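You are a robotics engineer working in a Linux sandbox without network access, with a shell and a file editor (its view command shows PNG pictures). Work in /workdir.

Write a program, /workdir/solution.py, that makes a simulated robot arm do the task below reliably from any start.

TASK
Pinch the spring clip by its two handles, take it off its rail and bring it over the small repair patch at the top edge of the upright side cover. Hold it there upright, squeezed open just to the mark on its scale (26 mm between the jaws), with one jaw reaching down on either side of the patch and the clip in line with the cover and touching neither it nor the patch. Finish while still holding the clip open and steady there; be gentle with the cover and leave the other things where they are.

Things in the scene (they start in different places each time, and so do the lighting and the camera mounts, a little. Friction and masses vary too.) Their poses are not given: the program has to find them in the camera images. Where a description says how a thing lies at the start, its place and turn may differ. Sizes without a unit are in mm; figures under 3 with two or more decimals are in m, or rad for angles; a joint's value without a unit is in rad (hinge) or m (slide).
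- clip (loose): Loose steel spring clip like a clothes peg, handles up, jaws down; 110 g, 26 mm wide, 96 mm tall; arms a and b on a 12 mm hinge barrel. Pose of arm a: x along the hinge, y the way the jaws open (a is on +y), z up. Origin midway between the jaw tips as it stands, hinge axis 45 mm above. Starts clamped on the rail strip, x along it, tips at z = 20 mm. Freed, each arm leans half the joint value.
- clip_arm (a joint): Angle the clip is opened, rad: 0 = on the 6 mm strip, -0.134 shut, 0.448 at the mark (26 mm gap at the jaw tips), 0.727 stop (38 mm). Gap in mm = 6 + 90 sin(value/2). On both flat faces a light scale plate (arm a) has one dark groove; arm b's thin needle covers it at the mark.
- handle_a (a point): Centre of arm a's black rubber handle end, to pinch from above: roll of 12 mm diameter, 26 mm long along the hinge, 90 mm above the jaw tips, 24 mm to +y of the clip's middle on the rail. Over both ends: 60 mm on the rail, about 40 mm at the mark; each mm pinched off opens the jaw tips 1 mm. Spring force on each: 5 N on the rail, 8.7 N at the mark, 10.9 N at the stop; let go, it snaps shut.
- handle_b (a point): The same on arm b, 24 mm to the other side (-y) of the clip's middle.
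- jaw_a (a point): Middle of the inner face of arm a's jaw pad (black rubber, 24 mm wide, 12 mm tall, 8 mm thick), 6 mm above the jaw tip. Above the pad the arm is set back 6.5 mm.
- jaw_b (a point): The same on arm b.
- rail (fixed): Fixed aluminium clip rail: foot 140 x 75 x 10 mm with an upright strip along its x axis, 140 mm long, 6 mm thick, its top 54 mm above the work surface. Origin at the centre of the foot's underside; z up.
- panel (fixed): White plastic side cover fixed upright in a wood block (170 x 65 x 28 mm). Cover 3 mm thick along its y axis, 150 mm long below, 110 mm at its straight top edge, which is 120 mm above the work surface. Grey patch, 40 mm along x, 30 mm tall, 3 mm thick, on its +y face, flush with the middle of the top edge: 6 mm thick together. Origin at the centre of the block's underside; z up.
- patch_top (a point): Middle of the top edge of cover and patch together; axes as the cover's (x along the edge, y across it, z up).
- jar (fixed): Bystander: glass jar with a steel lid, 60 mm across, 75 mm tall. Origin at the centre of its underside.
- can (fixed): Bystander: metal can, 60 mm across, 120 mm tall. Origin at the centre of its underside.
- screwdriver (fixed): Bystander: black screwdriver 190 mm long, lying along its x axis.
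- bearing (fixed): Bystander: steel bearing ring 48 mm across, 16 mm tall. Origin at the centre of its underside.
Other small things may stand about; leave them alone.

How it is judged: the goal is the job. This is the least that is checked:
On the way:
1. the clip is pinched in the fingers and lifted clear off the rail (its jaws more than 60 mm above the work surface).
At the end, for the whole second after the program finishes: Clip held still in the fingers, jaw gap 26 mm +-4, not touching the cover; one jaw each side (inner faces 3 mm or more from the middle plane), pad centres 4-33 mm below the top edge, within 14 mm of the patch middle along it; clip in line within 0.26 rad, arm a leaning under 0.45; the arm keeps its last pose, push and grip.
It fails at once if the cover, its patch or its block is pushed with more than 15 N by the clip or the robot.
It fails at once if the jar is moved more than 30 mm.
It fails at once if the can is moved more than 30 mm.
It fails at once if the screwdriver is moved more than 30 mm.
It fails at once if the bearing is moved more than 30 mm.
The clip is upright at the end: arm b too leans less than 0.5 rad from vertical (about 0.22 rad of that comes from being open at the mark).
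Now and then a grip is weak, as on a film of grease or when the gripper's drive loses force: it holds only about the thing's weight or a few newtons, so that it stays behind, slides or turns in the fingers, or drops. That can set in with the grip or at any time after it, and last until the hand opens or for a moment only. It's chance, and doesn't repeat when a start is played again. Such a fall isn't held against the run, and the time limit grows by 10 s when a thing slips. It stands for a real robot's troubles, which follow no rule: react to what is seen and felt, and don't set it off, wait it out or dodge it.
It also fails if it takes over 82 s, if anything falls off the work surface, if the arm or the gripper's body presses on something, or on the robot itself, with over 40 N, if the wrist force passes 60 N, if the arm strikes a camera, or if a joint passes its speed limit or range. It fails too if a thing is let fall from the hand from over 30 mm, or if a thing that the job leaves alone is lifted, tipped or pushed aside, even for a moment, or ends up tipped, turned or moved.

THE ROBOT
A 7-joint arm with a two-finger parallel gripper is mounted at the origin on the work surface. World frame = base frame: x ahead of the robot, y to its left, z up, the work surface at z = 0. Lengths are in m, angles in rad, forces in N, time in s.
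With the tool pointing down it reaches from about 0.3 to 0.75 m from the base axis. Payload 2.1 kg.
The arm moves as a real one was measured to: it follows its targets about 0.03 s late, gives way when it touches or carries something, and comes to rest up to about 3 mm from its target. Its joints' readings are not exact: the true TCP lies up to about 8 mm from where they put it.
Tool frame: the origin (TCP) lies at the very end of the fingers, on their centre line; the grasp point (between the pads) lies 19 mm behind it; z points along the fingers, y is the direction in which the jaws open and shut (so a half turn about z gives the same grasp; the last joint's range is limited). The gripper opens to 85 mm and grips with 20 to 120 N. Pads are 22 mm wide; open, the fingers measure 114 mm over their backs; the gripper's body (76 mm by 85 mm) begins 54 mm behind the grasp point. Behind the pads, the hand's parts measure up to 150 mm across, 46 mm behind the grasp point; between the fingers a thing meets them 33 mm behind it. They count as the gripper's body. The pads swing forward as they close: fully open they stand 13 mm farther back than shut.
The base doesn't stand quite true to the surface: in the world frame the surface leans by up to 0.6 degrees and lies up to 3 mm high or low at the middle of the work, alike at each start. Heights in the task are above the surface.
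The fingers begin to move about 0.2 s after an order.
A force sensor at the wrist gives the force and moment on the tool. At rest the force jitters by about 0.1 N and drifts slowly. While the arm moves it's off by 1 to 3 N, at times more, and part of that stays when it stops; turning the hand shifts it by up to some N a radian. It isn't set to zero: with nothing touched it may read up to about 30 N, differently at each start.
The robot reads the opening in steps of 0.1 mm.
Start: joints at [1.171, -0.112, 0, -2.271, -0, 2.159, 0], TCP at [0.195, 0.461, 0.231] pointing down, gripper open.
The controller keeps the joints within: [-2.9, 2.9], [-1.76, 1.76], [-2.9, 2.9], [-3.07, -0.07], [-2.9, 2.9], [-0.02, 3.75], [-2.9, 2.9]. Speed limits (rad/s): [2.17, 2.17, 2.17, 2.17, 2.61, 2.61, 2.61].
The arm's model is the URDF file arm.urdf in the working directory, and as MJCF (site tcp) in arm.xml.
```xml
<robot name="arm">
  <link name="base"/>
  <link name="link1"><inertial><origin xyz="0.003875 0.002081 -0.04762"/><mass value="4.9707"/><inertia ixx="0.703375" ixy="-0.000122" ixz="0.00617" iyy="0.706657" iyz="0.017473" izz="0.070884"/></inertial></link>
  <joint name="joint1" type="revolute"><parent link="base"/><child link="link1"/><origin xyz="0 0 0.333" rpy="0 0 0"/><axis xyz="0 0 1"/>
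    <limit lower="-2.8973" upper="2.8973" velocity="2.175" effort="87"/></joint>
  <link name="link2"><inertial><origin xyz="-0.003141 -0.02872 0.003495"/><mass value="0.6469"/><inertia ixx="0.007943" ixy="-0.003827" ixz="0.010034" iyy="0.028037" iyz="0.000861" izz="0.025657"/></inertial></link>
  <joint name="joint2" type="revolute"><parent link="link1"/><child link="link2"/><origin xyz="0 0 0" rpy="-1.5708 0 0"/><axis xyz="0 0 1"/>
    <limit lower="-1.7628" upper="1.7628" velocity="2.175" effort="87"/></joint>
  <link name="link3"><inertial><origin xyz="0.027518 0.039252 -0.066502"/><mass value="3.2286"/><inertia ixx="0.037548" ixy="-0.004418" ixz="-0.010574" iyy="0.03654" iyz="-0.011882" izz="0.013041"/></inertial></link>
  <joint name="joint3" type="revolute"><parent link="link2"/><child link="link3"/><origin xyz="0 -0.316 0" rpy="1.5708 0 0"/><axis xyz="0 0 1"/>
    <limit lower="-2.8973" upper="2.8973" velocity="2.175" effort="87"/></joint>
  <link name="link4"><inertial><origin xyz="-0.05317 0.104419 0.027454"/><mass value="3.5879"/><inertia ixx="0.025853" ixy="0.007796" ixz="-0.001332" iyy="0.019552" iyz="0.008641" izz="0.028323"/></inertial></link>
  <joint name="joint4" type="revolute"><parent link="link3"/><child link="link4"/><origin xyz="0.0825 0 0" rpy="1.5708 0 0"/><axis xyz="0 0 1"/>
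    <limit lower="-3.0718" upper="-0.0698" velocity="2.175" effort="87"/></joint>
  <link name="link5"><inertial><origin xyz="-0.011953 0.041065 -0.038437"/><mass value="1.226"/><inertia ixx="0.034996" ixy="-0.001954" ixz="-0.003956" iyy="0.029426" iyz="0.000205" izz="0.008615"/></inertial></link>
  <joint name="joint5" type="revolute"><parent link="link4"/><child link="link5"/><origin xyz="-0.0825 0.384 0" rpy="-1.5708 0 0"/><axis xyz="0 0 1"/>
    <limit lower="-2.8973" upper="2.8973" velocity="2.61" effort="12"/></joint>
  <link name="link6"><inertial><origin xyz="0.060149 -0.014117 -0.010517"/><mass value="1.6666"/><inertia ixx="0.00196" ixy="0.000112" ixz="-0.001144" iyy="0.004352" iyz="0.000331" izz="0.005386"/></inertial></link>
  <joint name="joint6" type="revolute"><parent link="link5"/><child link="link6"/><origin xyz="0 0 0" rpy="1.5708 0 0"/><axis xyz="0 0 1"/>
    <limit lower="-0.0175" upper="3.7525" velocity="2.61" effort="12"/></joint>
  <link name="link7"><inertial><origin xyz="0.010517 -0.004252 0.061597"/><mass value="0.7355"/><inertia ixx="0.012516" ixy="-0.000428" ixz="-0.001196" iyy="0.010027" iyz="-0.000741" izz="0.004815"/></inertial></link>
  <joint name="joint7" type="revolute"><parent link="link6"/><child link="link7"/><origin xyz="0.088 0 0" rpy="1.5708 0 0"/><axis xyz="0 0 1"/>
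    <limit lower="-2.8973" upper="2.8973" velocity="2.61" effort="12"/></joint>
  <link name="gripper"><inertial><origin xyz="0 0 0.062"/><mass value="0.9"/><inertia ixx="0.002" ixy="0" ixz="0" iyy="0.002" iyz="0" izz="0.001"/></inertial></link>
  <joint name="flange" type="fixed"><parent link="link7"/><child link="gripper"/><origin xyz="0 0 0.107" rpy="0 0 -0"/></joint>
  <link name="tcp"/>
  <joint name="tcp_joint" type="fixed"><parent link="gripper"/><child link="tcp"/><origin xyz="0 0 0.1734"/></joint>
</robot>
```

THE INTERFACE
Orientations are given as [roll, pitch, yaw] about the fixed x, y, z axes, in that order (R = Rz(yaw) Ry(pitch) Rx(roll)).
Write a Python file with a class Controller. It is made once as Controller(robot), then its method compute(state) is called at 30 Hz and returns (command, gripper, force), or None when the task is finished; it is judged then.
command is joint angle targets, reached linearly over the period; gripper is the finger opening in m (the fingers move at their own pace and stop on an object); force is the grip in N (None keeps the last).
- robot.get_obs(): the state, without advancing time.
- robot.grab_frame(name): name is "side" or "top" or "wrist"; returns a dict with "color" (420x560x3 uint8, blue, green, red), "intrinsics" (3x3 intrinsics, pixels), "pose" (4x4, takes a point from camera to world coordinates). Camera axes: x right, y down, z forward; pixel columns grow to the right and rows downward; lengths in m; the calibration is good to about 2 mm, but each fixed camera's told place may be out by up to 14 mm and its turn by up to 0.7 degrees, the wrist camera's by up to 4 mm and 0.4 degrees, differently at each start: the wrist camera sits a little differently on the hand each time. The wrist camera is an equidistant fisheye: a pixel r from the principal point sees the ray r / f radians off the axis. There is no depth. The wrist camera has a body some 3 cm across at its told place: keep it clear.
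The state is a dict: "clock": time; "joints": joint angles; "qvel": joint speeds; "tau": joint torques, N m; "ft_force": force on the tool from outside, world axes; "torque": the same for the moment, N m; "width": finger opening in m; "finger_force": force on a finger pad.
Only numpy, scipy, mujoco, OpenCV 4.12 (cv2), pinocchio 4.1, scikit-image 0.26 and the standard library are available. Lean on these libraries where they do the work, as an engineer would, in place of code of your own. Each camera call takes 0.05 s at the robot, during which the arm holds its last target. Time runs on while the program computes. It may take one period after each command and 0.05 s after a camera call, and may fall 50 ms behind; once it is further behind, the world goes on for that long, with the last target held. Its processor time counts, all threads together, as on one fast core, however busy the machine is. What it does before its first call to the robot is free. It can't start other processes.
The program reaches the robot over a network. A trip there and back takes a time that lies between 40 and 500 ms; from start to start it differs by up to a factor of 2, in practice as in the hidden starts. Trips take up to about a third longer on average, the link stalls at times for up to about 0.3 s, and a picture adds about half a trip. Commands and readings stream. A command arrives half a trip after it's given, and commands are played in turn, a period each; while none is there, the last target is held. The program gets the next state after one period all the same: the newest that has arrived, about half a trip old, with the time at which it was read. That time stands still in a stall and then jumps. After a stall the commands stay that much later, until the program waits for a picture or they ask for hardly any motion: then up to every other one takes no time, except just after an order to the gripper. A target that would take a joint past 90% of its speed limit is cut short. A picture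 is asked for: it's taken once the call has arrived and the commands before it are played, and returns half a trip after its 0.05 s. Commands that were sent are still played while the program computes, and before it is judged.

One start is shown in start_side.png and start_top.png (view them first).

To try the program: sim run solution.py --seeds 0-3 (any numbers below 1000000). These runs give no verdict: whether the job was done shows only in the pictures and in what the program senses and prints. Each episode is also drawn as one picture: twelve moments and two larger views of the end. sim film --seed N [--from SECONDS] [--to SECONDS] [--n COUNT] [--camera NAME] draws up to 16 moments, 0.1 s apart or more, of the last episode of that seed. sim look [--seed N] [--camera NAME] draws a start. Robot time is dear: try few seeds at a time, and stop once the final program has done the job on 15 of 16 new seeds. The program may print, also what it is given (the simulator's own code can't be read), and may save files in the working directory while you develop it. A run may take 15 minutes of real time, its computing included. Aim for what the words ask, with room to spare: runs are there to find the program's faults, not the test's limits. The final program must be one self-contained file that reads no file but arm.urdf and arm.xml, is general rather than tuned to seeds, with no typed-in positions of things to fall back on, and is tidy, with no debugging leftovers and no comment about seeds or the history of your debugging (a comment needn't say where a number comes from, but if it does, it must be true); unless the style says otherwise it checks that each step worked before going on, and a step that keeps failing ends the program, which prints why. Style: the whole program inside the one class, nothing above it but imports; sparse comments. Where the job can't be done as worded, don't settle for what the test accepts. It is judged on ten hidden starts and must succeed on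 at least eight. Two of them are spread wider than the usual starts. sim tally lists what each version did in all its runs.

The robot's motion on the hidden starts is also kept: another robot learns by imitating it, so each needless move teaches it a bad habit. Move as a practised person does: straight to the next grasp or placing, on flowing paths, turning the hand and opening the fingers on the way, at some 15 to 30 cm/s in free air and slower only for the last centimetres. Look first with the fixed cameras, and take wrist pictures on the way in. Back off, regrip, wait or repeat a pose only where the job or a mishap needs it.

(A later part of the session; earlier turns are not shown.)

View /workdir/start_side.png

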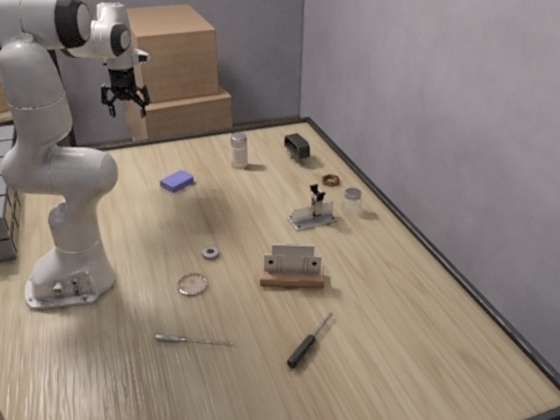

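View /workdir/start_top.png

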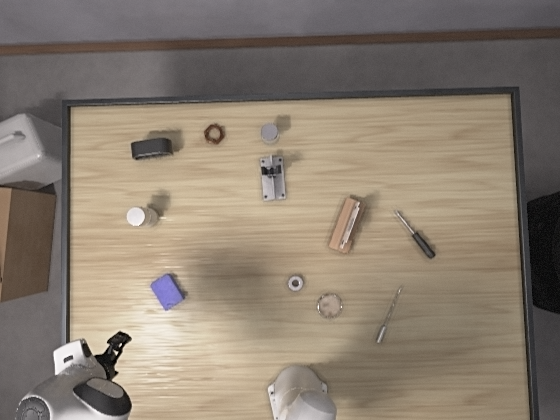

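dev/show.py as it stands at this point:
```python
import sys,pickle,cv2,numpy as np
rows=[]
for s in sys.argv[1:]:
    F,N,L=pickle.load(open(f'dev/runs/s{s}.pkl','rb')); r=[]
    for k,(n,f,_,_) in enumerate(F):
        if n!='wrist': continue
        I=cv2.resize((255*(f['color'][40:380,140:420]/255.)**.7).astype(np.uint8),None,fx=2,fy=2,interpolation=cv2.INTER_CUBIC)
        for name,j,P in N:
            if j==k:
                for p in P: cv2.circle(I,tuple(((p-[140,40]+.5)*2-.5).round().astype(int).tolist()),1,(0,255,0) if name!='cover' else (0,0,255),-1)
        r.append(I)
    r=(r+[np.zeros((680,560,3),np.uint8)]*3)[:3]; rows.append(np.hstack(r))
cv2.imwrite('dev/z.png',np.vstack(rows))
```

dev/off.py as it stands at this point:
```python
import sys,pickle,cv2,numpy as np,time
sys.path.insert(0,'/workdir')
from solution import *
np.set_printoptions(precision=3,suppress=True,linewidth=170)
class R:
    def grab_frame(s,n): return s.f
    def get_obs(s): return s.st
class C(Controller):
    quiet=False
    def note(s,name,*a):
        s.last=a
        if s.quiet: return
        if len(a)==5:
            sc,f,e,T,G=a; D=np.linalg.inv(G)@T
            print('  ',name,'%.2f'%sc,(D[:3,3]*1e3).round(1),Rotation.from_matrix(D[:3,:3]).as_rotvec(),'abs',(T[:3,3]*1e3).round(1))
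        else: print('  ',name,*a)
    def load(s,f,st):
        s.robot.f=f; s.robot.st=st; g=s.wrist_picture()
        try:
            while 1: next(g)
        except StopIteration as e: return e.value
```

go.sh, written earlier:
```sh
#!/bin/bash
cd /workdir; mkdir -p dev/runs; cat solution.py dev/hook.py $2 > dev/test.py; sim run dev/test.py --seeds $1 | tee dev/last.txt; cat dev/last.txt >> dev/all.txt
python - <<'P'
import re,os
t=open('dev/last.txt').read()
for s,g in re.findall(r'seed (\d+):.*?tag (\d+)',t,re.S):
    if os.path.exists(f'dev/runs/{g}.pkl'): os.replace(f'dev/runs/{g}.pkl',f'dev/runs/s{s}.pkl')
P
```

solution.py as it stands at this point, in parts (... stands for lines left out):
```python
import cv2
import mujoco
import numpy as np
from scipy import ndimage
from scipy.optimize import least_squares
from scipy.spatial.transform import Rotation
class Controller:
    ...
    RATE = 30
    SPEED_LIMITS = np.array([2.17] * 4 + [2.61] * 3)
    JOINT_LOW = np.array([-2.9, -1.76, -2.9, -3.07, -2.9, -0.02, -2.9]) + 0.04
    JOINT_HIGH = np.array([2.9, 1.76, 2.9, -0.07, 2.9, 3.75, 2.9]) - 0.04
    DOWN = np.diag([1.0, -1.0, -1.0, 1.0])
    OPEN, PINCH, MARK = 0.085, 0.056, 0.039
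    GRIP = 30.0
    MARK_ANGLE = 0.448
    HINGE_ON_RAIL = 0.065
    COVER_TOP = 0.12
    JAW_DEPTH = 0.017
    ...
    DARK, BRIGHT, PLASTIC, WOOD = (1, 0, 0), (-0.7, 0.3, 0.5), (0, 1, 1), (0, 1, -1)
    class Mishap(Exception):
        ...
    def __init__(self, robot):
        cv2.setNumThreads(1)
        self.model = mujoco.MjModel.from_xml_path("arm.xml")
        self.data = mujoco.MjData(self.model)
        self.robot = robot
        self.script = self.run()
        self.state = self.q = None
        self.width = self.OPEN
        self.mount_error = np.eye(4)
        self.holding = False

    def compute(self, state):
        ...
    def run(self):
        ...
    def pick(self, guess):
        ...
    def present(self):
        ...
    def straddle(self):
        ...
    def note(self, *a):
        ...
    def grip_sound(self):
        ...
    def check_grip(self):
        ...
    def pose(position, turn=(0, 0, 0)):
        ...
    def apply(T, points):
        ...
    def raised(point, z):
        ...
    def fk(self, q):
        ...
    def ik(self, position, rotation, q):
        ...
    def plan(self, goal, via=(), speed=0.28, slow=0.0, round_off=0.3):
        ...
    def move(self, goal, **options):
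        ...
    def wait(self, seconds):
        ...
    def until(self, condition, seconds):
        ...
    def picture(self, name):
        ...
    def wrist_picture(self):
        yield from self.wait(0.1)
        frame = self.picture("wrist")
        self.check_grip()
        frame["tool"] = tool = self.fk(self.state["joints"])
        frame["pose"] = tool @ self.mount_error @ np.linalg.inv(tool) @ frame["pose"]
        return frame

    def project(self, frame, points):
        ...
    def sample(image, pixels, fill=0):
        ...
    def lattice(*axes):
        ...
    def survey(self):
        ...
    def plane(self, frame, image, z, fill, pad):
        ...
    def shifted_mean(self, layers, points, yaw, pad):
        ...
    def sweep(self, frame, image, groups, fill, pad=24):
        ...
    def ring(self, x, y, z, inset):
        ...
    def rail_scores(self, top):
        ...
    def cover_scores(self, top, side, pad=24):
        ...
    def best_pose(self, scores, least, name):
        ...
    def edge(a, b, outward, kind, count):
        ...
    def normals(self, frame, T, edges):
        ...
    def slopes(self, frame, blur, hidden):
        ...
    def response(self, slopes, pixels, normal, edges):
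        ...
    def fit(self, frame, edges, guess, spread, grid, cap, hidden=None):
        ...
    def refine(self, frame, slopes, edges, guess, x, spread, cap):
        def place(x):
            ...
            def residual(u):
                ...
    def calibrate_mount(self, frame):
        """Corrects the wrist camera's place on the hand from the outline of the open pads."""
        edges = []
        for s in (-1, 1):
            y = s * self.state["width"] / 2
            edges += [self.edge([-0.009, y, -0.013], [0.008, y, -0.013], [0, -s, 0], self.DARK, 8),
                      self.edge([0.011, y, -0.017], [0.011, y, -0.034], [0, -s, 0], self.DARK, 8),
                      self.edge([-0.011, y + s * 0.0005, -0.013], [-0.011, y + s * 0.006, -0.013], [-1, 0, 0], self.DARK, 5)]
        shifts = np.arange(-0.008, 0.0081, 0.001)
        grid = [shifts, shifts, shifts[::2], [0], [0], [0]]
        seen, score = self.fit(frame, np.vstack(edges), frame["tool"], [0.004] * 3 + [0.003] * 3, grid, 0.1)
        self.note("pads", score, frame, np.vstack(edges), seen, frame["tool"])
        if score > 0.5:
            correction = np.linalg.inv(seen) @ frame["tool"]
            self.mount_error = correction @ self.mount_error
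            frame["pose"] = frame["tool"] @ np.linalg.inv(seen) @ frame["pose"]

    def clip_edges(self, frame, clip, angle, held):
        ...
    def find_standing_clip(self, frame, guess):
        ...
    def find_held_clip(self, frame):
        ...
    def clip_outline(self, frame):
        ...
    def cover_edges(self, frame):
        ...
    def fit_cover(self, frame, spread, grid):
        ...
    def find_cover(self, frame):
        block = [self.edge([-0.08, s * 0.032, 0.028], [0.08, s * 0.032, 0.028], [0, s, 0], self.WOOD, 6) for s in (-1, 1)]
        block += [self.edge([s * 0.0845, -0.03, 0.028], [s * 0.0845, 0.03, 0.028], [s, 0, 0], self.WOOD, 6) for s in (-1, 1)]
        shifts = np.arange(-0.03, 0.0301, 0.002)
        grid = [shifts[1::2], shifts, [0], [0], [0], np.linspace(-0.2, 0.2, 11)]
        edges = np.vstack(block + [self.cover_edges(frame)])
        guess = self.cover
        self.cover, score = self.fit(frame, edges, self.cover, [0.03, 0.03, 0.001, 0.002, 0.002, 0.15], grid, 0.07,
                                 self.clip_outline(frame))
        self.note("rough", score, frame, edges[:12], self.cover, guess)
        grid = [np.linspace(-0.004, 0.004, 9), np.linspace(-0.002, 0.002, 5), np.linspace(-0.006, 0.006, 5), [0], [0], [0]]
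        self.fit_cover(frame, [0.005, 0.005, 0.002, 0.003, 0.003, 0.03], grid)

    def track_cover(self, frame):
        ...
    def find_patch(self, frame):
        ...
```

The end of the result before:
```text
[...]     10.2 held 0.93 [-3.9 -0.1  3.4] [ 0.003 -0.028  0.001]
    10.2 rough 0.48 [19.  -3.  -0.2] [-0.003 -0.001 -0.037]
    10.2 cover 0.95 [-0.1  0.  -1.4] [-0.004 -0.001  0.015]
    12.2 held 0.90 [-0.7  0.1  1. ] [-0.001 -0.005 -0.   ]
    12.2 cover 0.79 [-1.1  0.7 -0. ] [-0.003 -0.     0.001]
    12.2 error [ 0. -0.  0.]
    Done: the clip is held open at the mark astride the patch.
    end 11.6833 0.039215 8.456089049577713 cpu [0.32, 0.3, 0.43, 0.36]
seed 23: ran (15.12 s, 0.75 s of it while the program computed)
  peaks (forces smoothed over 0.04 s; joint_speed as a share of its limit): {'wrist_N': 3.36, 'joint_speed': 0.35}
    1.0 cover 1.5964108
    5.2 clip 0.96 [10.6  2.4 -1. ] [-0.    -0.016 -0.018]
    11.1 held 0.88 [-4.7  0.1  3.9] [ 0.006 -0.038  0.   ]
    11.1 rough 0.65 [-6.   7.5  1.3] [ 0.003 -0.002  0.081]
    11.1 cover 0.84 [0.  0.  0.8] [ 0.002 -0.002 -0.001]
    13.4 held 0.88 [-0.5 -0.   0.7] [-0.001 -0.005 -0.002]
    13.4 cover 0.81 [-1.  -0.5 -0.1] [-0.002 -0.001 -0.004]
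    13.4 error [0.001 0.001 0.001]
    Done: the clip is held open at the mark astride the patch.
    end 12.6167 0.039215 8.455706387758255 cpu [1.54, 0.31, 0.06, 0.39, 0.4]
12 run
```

```bash
cd /workdir; python dev/show.py 16 21; python - <<'E'
import pickle,numpy as np
np.set_printoptions(precision=2,suppress=True,linewidth=170)
for s in list(range(10))+list(range(12,24)):
    F,N,L=pickle.load(open(f'dev/runs/s{s}.pkl','rb'))
    w=np.array([l[0]['width'] for l in L]);f=np.array([l[0]['finger_force'] for l in L]);t=np.array([l[0]['clock'] for l in L]);fz=np.array([l[0]['ft_force'] for l in L])
    i=np.argmax(w<.0395); j=np.argmax(f>1)
    print(s,'contact w %.1f'%(w[j]*1e3),'dt %.2f'%(t[i]-t[j]),'hold f',f[i+4:].min().round(2),f[i+4:].max().round(2),'w',(w[i+4:].max()*1e3).round(1),'df',np.abs(fz[j:i+3]-fz[j-2]).max(0),(fz[j:i+3,2]-fz[j-2,2]).max().round(1))
E
```

View /workdir/dev/z.png

```text
0 contact w 57.0 dt 0.65 hold f 8.45 8.47 w 39.2 df [0.32 0.85 1.69] -0.9
1 contact w 59.0 dt 0.64 hold f 8.44 8.47 w 39.2 df [0.85 0.83 2.05] -0.8
2 contact w 57.0 dt 0.64 hold f 8.46 8.48 w 39.2 df [0.82 0.54 1.57] -0.3
3 contact w 57.8 dt 0.67 hold f 8.44 8.47 w 39.2 df [0.47 0.73 1.78] -0.9
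4 contact w 59.0 dt 0.65 hold f 8.46 8.48 w 39.2 df [0.49 0.71 1.84] -0.8
5 contact w 59.0 dt 0.67 hold f 8.46 8.48 w 39.2 df [0.48 0.7  1.61] -0.7
6 contact w 59.0 dt 0.67 hold f 8.45 8.47 w 39.2 df [0.76 0.47 1.9 ] -0.7
7 contact w 59.0 dt 0.63 hold f 8.45 8.48 w 39.2 df [0.38 0.77 1.78] -0.4
8 contact w 56.7 dt 0.63 hold f 8.45 8.48 w 39.2 df [0.37 0.59 1.48] -0.6
9 contact w 59.0 dt 0.69 hold f 8.46 8.48 w 39.2 df [0.43 0.52 1.4 ] -0.5
12 contact w 57.8 dt 0.67 hold f 8.46 8.48 w 39.2 df [0.34 0.31 1.88] -0.8
13 contact w 57.0 dt 0.73 hold f 8.46 8.48 w 39.2 df [0.53 0.69 1.43] -0.9
14 contact w 59.0 dt 0.68 hold f 8.46 8.48 w 39.2 df [0.54 0.64 1.45] -0.6
15 contact w 59.0 dt 0.66 hold f 8.42 8.48 w 39.2 df [0.65 0.42 2.16] -0.7
16 contact w 57.8 dt 0.64 hold f 8.45 8.47 w 39.2 df [0.42 0.52 2.03] -1.0
17 contact w 56.7 dt 0.63 hold f 8.45 8.47 w 39.2 df [0.51 0.54 1.82] -0.6
18 contact w 59.0 dt 0.71 hold f 8.45 8.47 w 39.2 df [0.7  0.51 2.13] -1.2
19 contact w 59.0 dt 0.63 hold f 8.44 8.47 w 39.2 df [0.64 0.89 1.51] -0.8
20 contact w 57.0 dt 0.64 hold f 8.46 8.48 w 39.2 df [0.51 0.41 1.93] -1.2
21 contact w 56.7 dt 0.62 hold f 8.46 8.48 w 39.2 df [1.13 0.53 1.98] -0.5
22 contact w 59.0 dt 0.64 hold f 8.45 8.47 w 39.2 df [0.64 0.61 1.86] -0.6
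23 contact w 56.1 dt 0.68 hold f 8.44 8.46 w 39.2 df [0.93 0.43 1.71] -0.9
```

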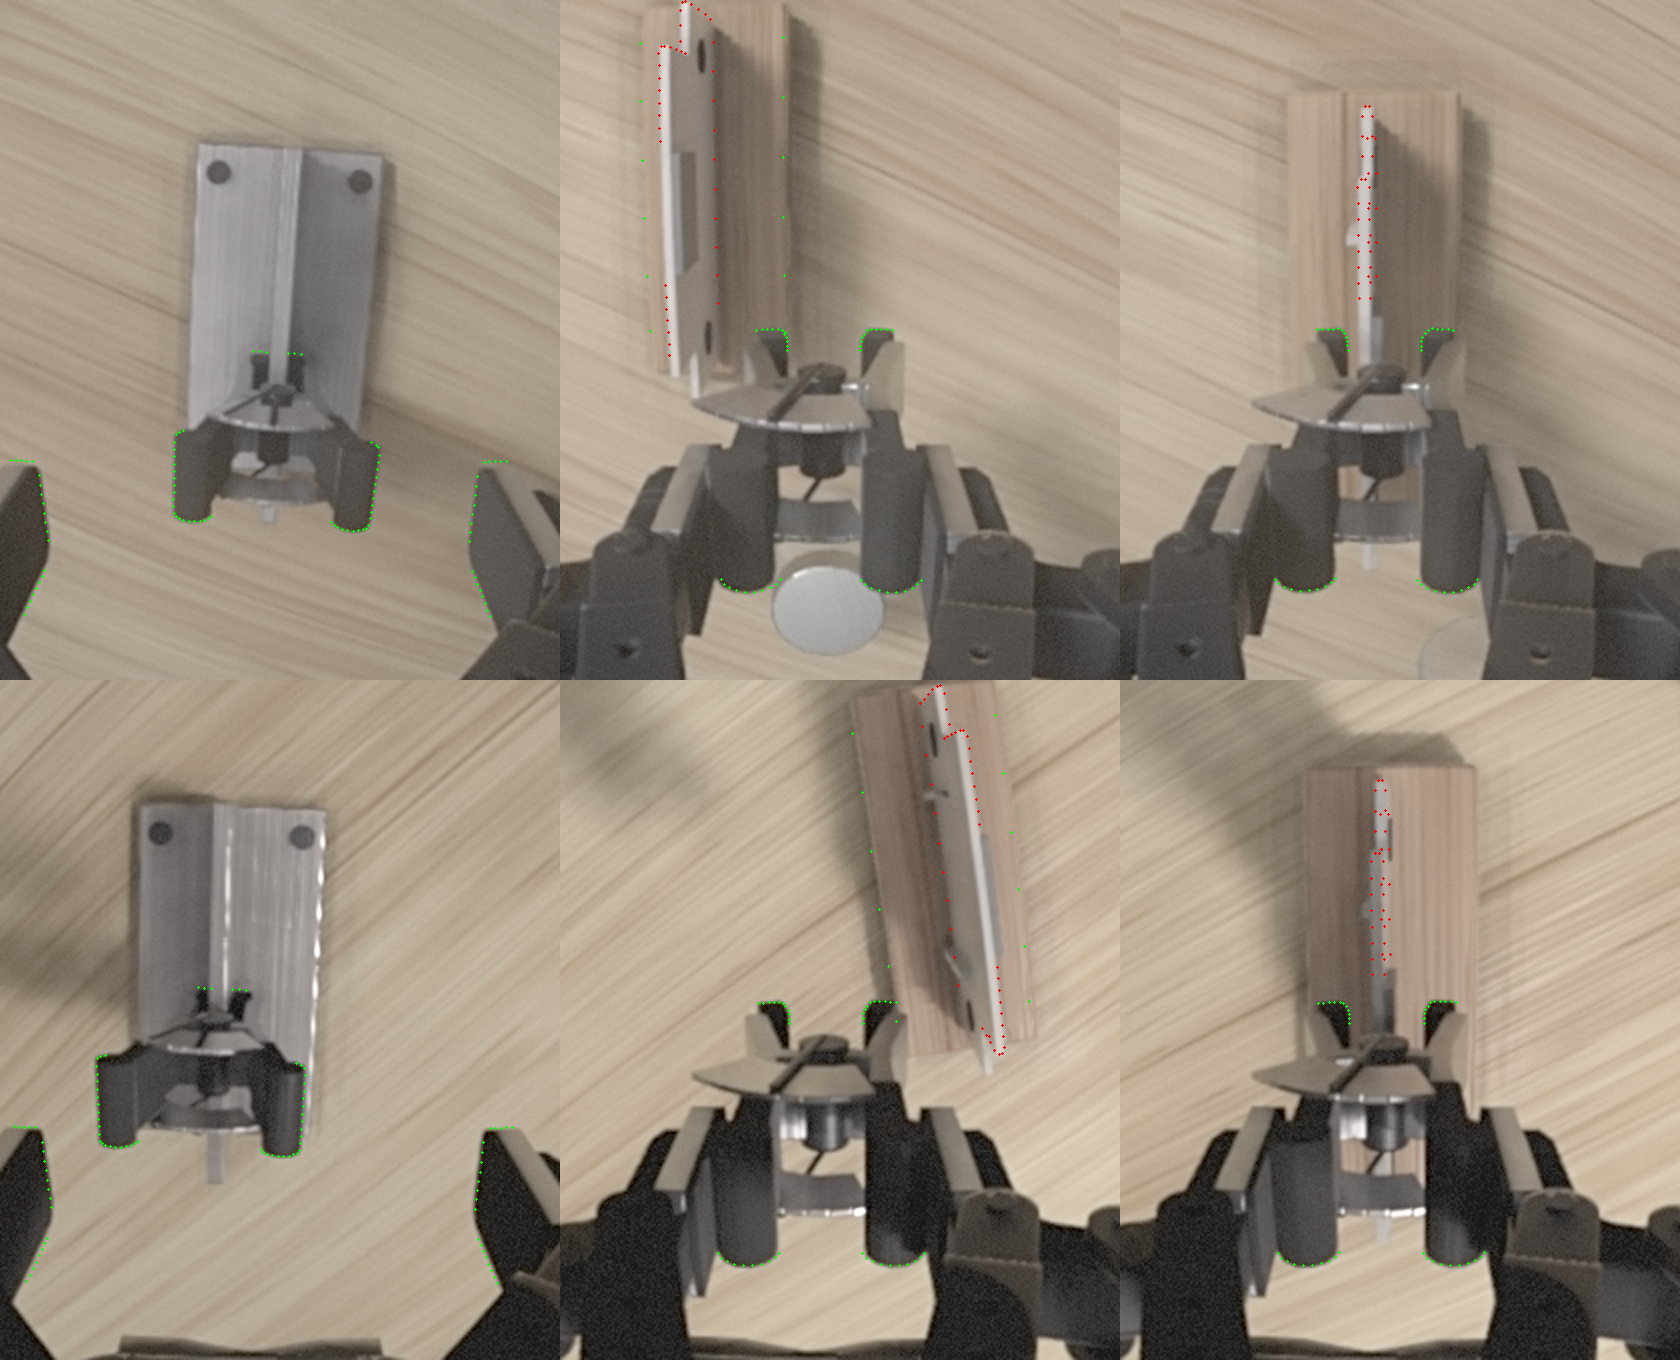

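```bash
cd /workdir; python - <<'E'
s=open('solution.py').read()
s=s.replace("""        frame["tool"] = tool = self.fk(self.state["joints"])
        frame["pose"] = tool @ self.mount_error @ np.linalg.inv(tool) @ frame["pose"]
""","""        # The streamed joint readings may be stale, so the hand's pose comes from the picture's own.
        if self.told_mount is None:
            self.mount = self.told_mount = np.linalg.inv(self.fk(self.q)) @ frame["pose"]
        frame["tool"] = frame["pose"] @ np.linalg.inv(self.told_mount)
        frame["pose"] = frame["tool"] @ self.mount
""")
s=s.replace("self.mount_error = np.eye(4)","self.mount = self.told_mount = None")
s=s.replace("""            correction = np.linalg.inv(seen) @ frame["tool"]
            self.mount_error = correction @ self.mount_error
            frame["pose"] = frame["tool"] @ np.linalg.inv(seen) @ frame["pose"]
""","""            self.mount = np.linalg.inv(seen) @ frame["pose"]
            frame["pose"] = frame["tool"] @ self.mount
""")
s=s.replace("np.linspace(-0.2, 0.2, 11)","np.linspace(-0.28, 0.28, 15)")
open('solution.py','w').write(s)
E
cat > dev/drop.py <<'E'

_B2=Controller
class Controller(_B2):
    def run(s):
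        c=s.survey(); yield from s.pick(c)
        here=s.fk(s.q); mid=(here[:3,3]+s.cover[:3,3])/2; G=here.copy(); G[:3,3]=[mid[0],mid[1],.225]
        st=s.plan(G,via=[s.raised(here[:3,3],.235)],round_off=.07)
        for i,q in enumerate(st):
            s.q=q
            if i>len(st)-16: s.width=.07
            yield
        s.holding=False; s.width=.085
        yield from s.wait(2)
        yield from s.wrist_picture()
        G[2,3]=.15; yield from s.move(G); yield from s.wrist_picture()
        s.picture('top'); s.picture('side')
E
dev/go.sh 24-27 dev/drop.py | grep -E "seed|end|peaks|Err"; python - <<'E'
import pickle,cv2,numpy as np
r=[]
for s in range(24,28):
    F,N,L=pickle.load(open(f'dev/runs/s{s}.pkl','rb')); r.append(np.hstack([f[1]['color'] for f in F[-3:]]))
cv2.imwrite('dev/z.png',np.vstack(r))
E
```

View /workdir/dev/z.png

```text
seed 24: ran (17.57 s, 0.4 s of it while the program computed)
  peaks (forces smoothed over 0.04 s; joint_speed as a share of its limit): {'wrist_N': 3.22, 'joint_speed': 0.31}
    end 13.35 0.084985 0.0 cpu [1.8, 0.33]
seed 25: ran (16.99 s, 0.63 s of it while the program computed)
  peaks (forces smoothed over 0.04 s; joint_speed as a share of its limit): {'wrist_N': 3.25, 'joint_speed': 0.4}
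    end 13.7833 0.084985 0.0 cpu [1.75, 0.75]
seed 26: ran (15.99 s, 0.57 s of it while the program computed)
  peaks (forces smoothed over 0.04 s; joint_speed as a share of its limit): {'wrist_N': 3.21, 'joint_speed': 0.31}
    end 12.6667 0.084985 0.0 cpu [1.27, 0.37]
seed 27: ran (16.72 s, 0.45 s of it while the program computed)
  peaks (forces smoothed over 0.04 s; joint_speed as a share of its limit): {'wrist_N': 3.14, 'joint_speed': 0.41}
    end 12.8417 0.084985 0.0 cpu [1.62, 0.38]
seed 24 drawn, picture: /workdir/pics/film_32_24.png
seed 25 drawn, picture: /workdir/pics/film_32_25.png
seed 26 drawn, picture: /workdir/pics/film_32_26.png
seed 27 drawn, picture: /workdir/pics/film_32_27.png
```

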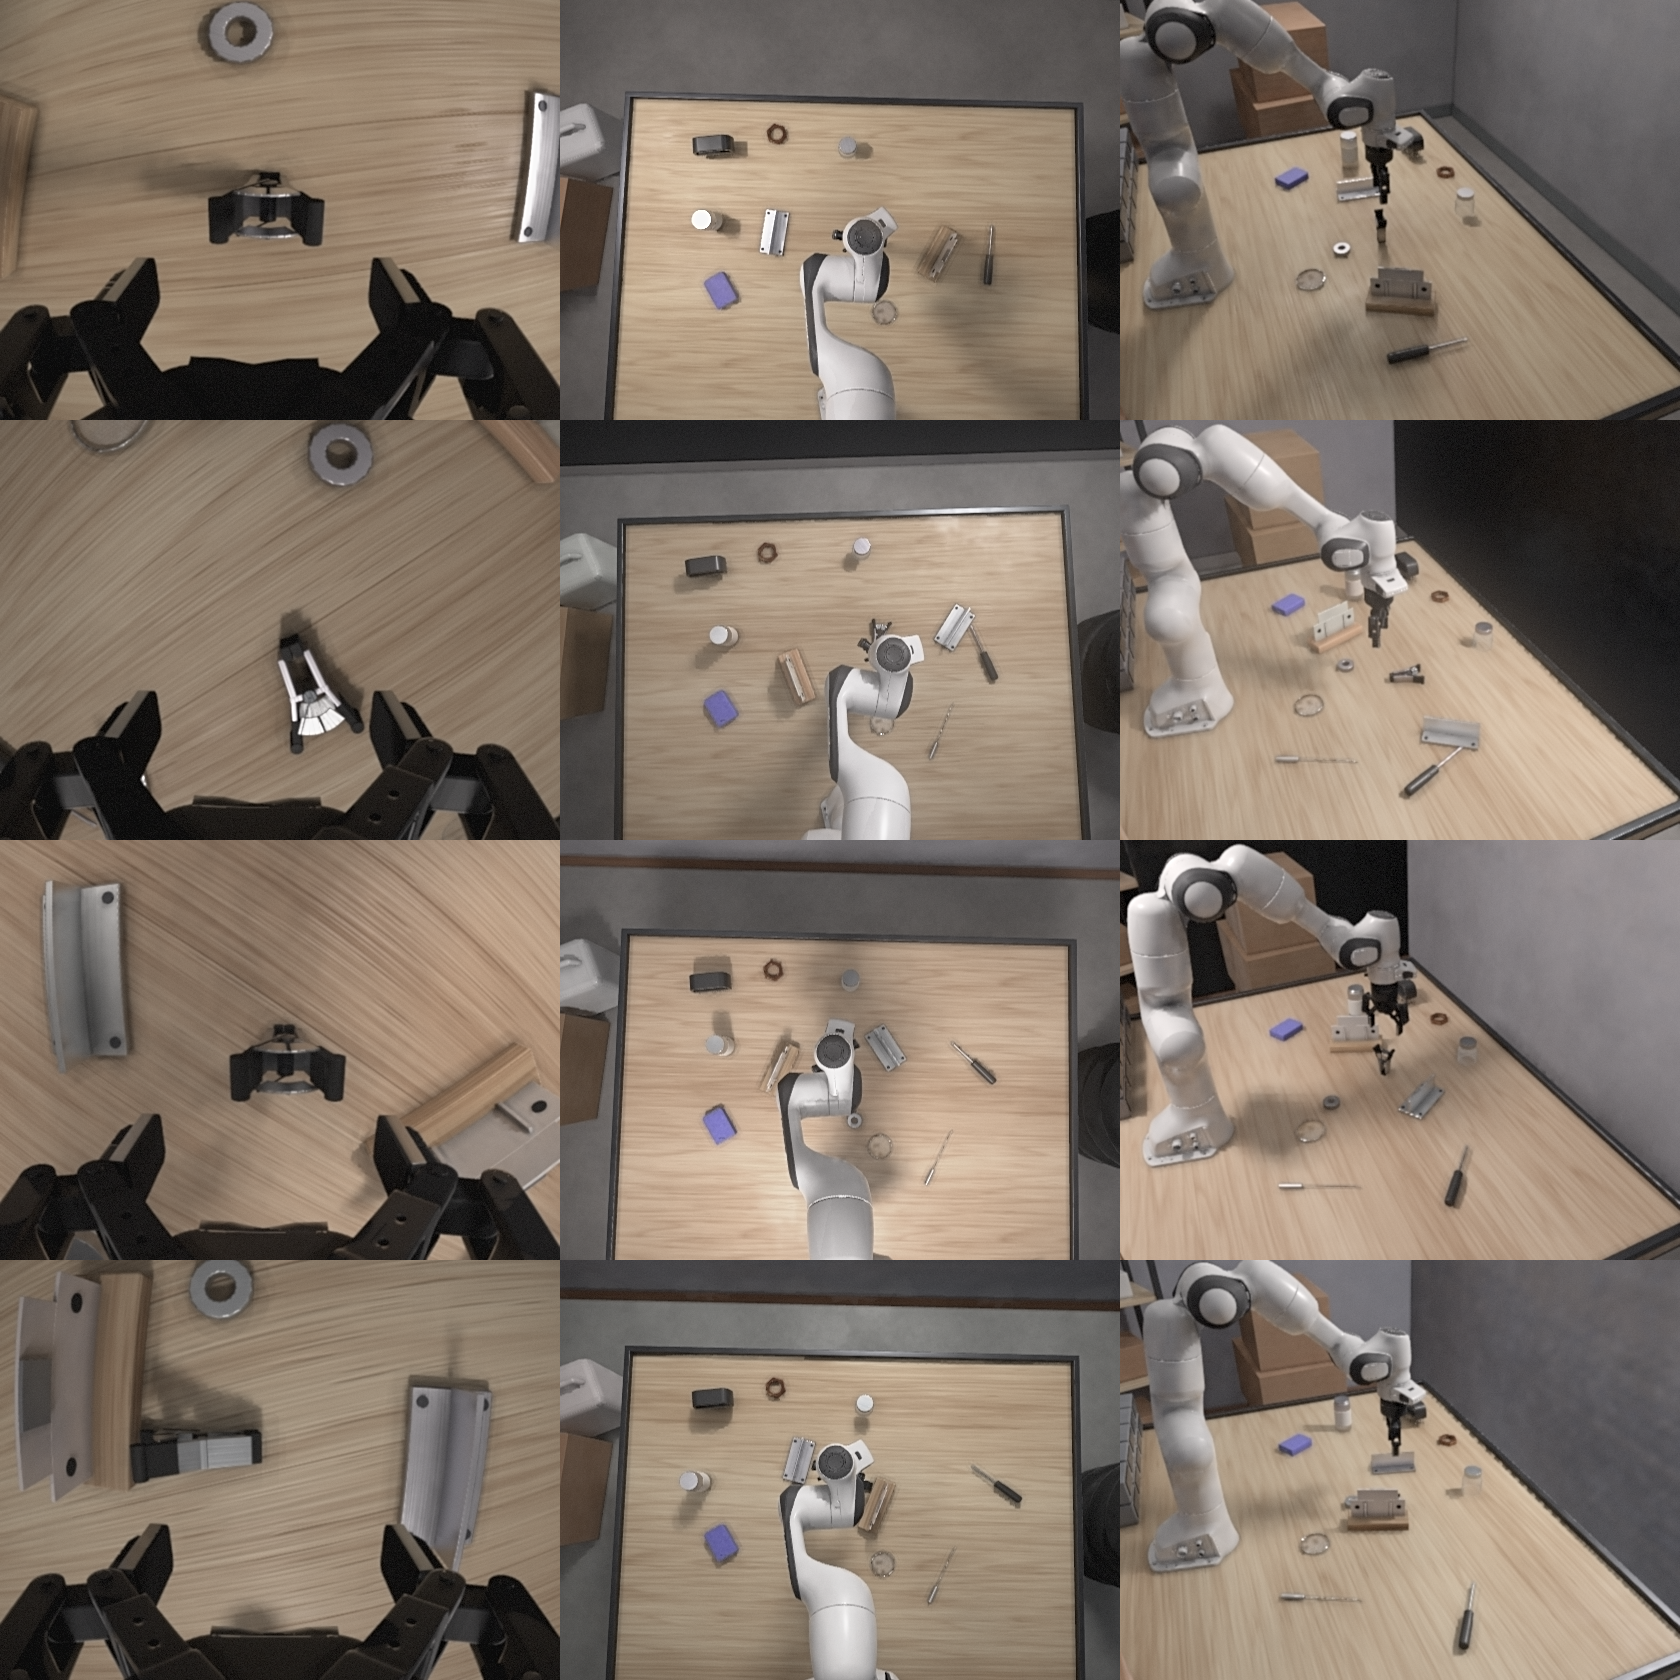

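```bash
cd /workdir; mkdir -p dev/keep; cp dev/runs/s2[4-7].pkl dev/keep/; cat > dev/t7.py <<'E'
import sys; sys.path.insert(0,'dev')
from off import *
o=[]
for s,(u,v) in ((25,(320,275)),(27,(197,195))):
    F,N,L=pickle.load(open(f'dev/keep/s{s}.pkl','rb')); c=C(R()); c.q=F[2][3]; c.calibrate_mount(c.load(F[2][1],F[2][2])); f=c.load(F[-3][1],F[-3][2])
    d=(np.array([u,v])-f['intrinsics'][:2,2])/f['intrinsics'][0,0]; t=np.linalg.norm(d); r=f['pose'][:3,:3]@np.r_[d/t*np.sin(t),np.cos(t)]; e=f['pose'][:3,3]; p=e+r*(.026-e[2])/r[2]
    a=np.arange(-.065,.065,.00015); P=c.lattice(a,a,[0]).reshape(len(a),len(a),3)+p
    I=(255*(c.sample(f['color'],c.project(f,P))/255.)**.6).astype(np.uint8)
    for k in range(13): I[int(k*66.67),::6]=I[::6,int(k*66.67)]=(0,255,0)
    o.append(I); print(p,e)
cv2.imwrite('dev/z.png',np.hstack(o))
E
python dev/t7.py
```

View /workdir/dev/z.png

```text
   pads 0.98 [ 3.4  2.8 -2.5] [-0.001  0.001 -0.001] abs [ 524.5 -339.9  172.5]
[ 0.548 -0.106  0.026] [ 0.414 -0.055  0.29 ]
   pads 0.98 [ 1.6 -2.1 -0.8] [0.001 0.001 0.001] abs [614.5 156.9 170.8]
[ 0.524 -0.024  0.026] [0.468 0.053 0.292]
```

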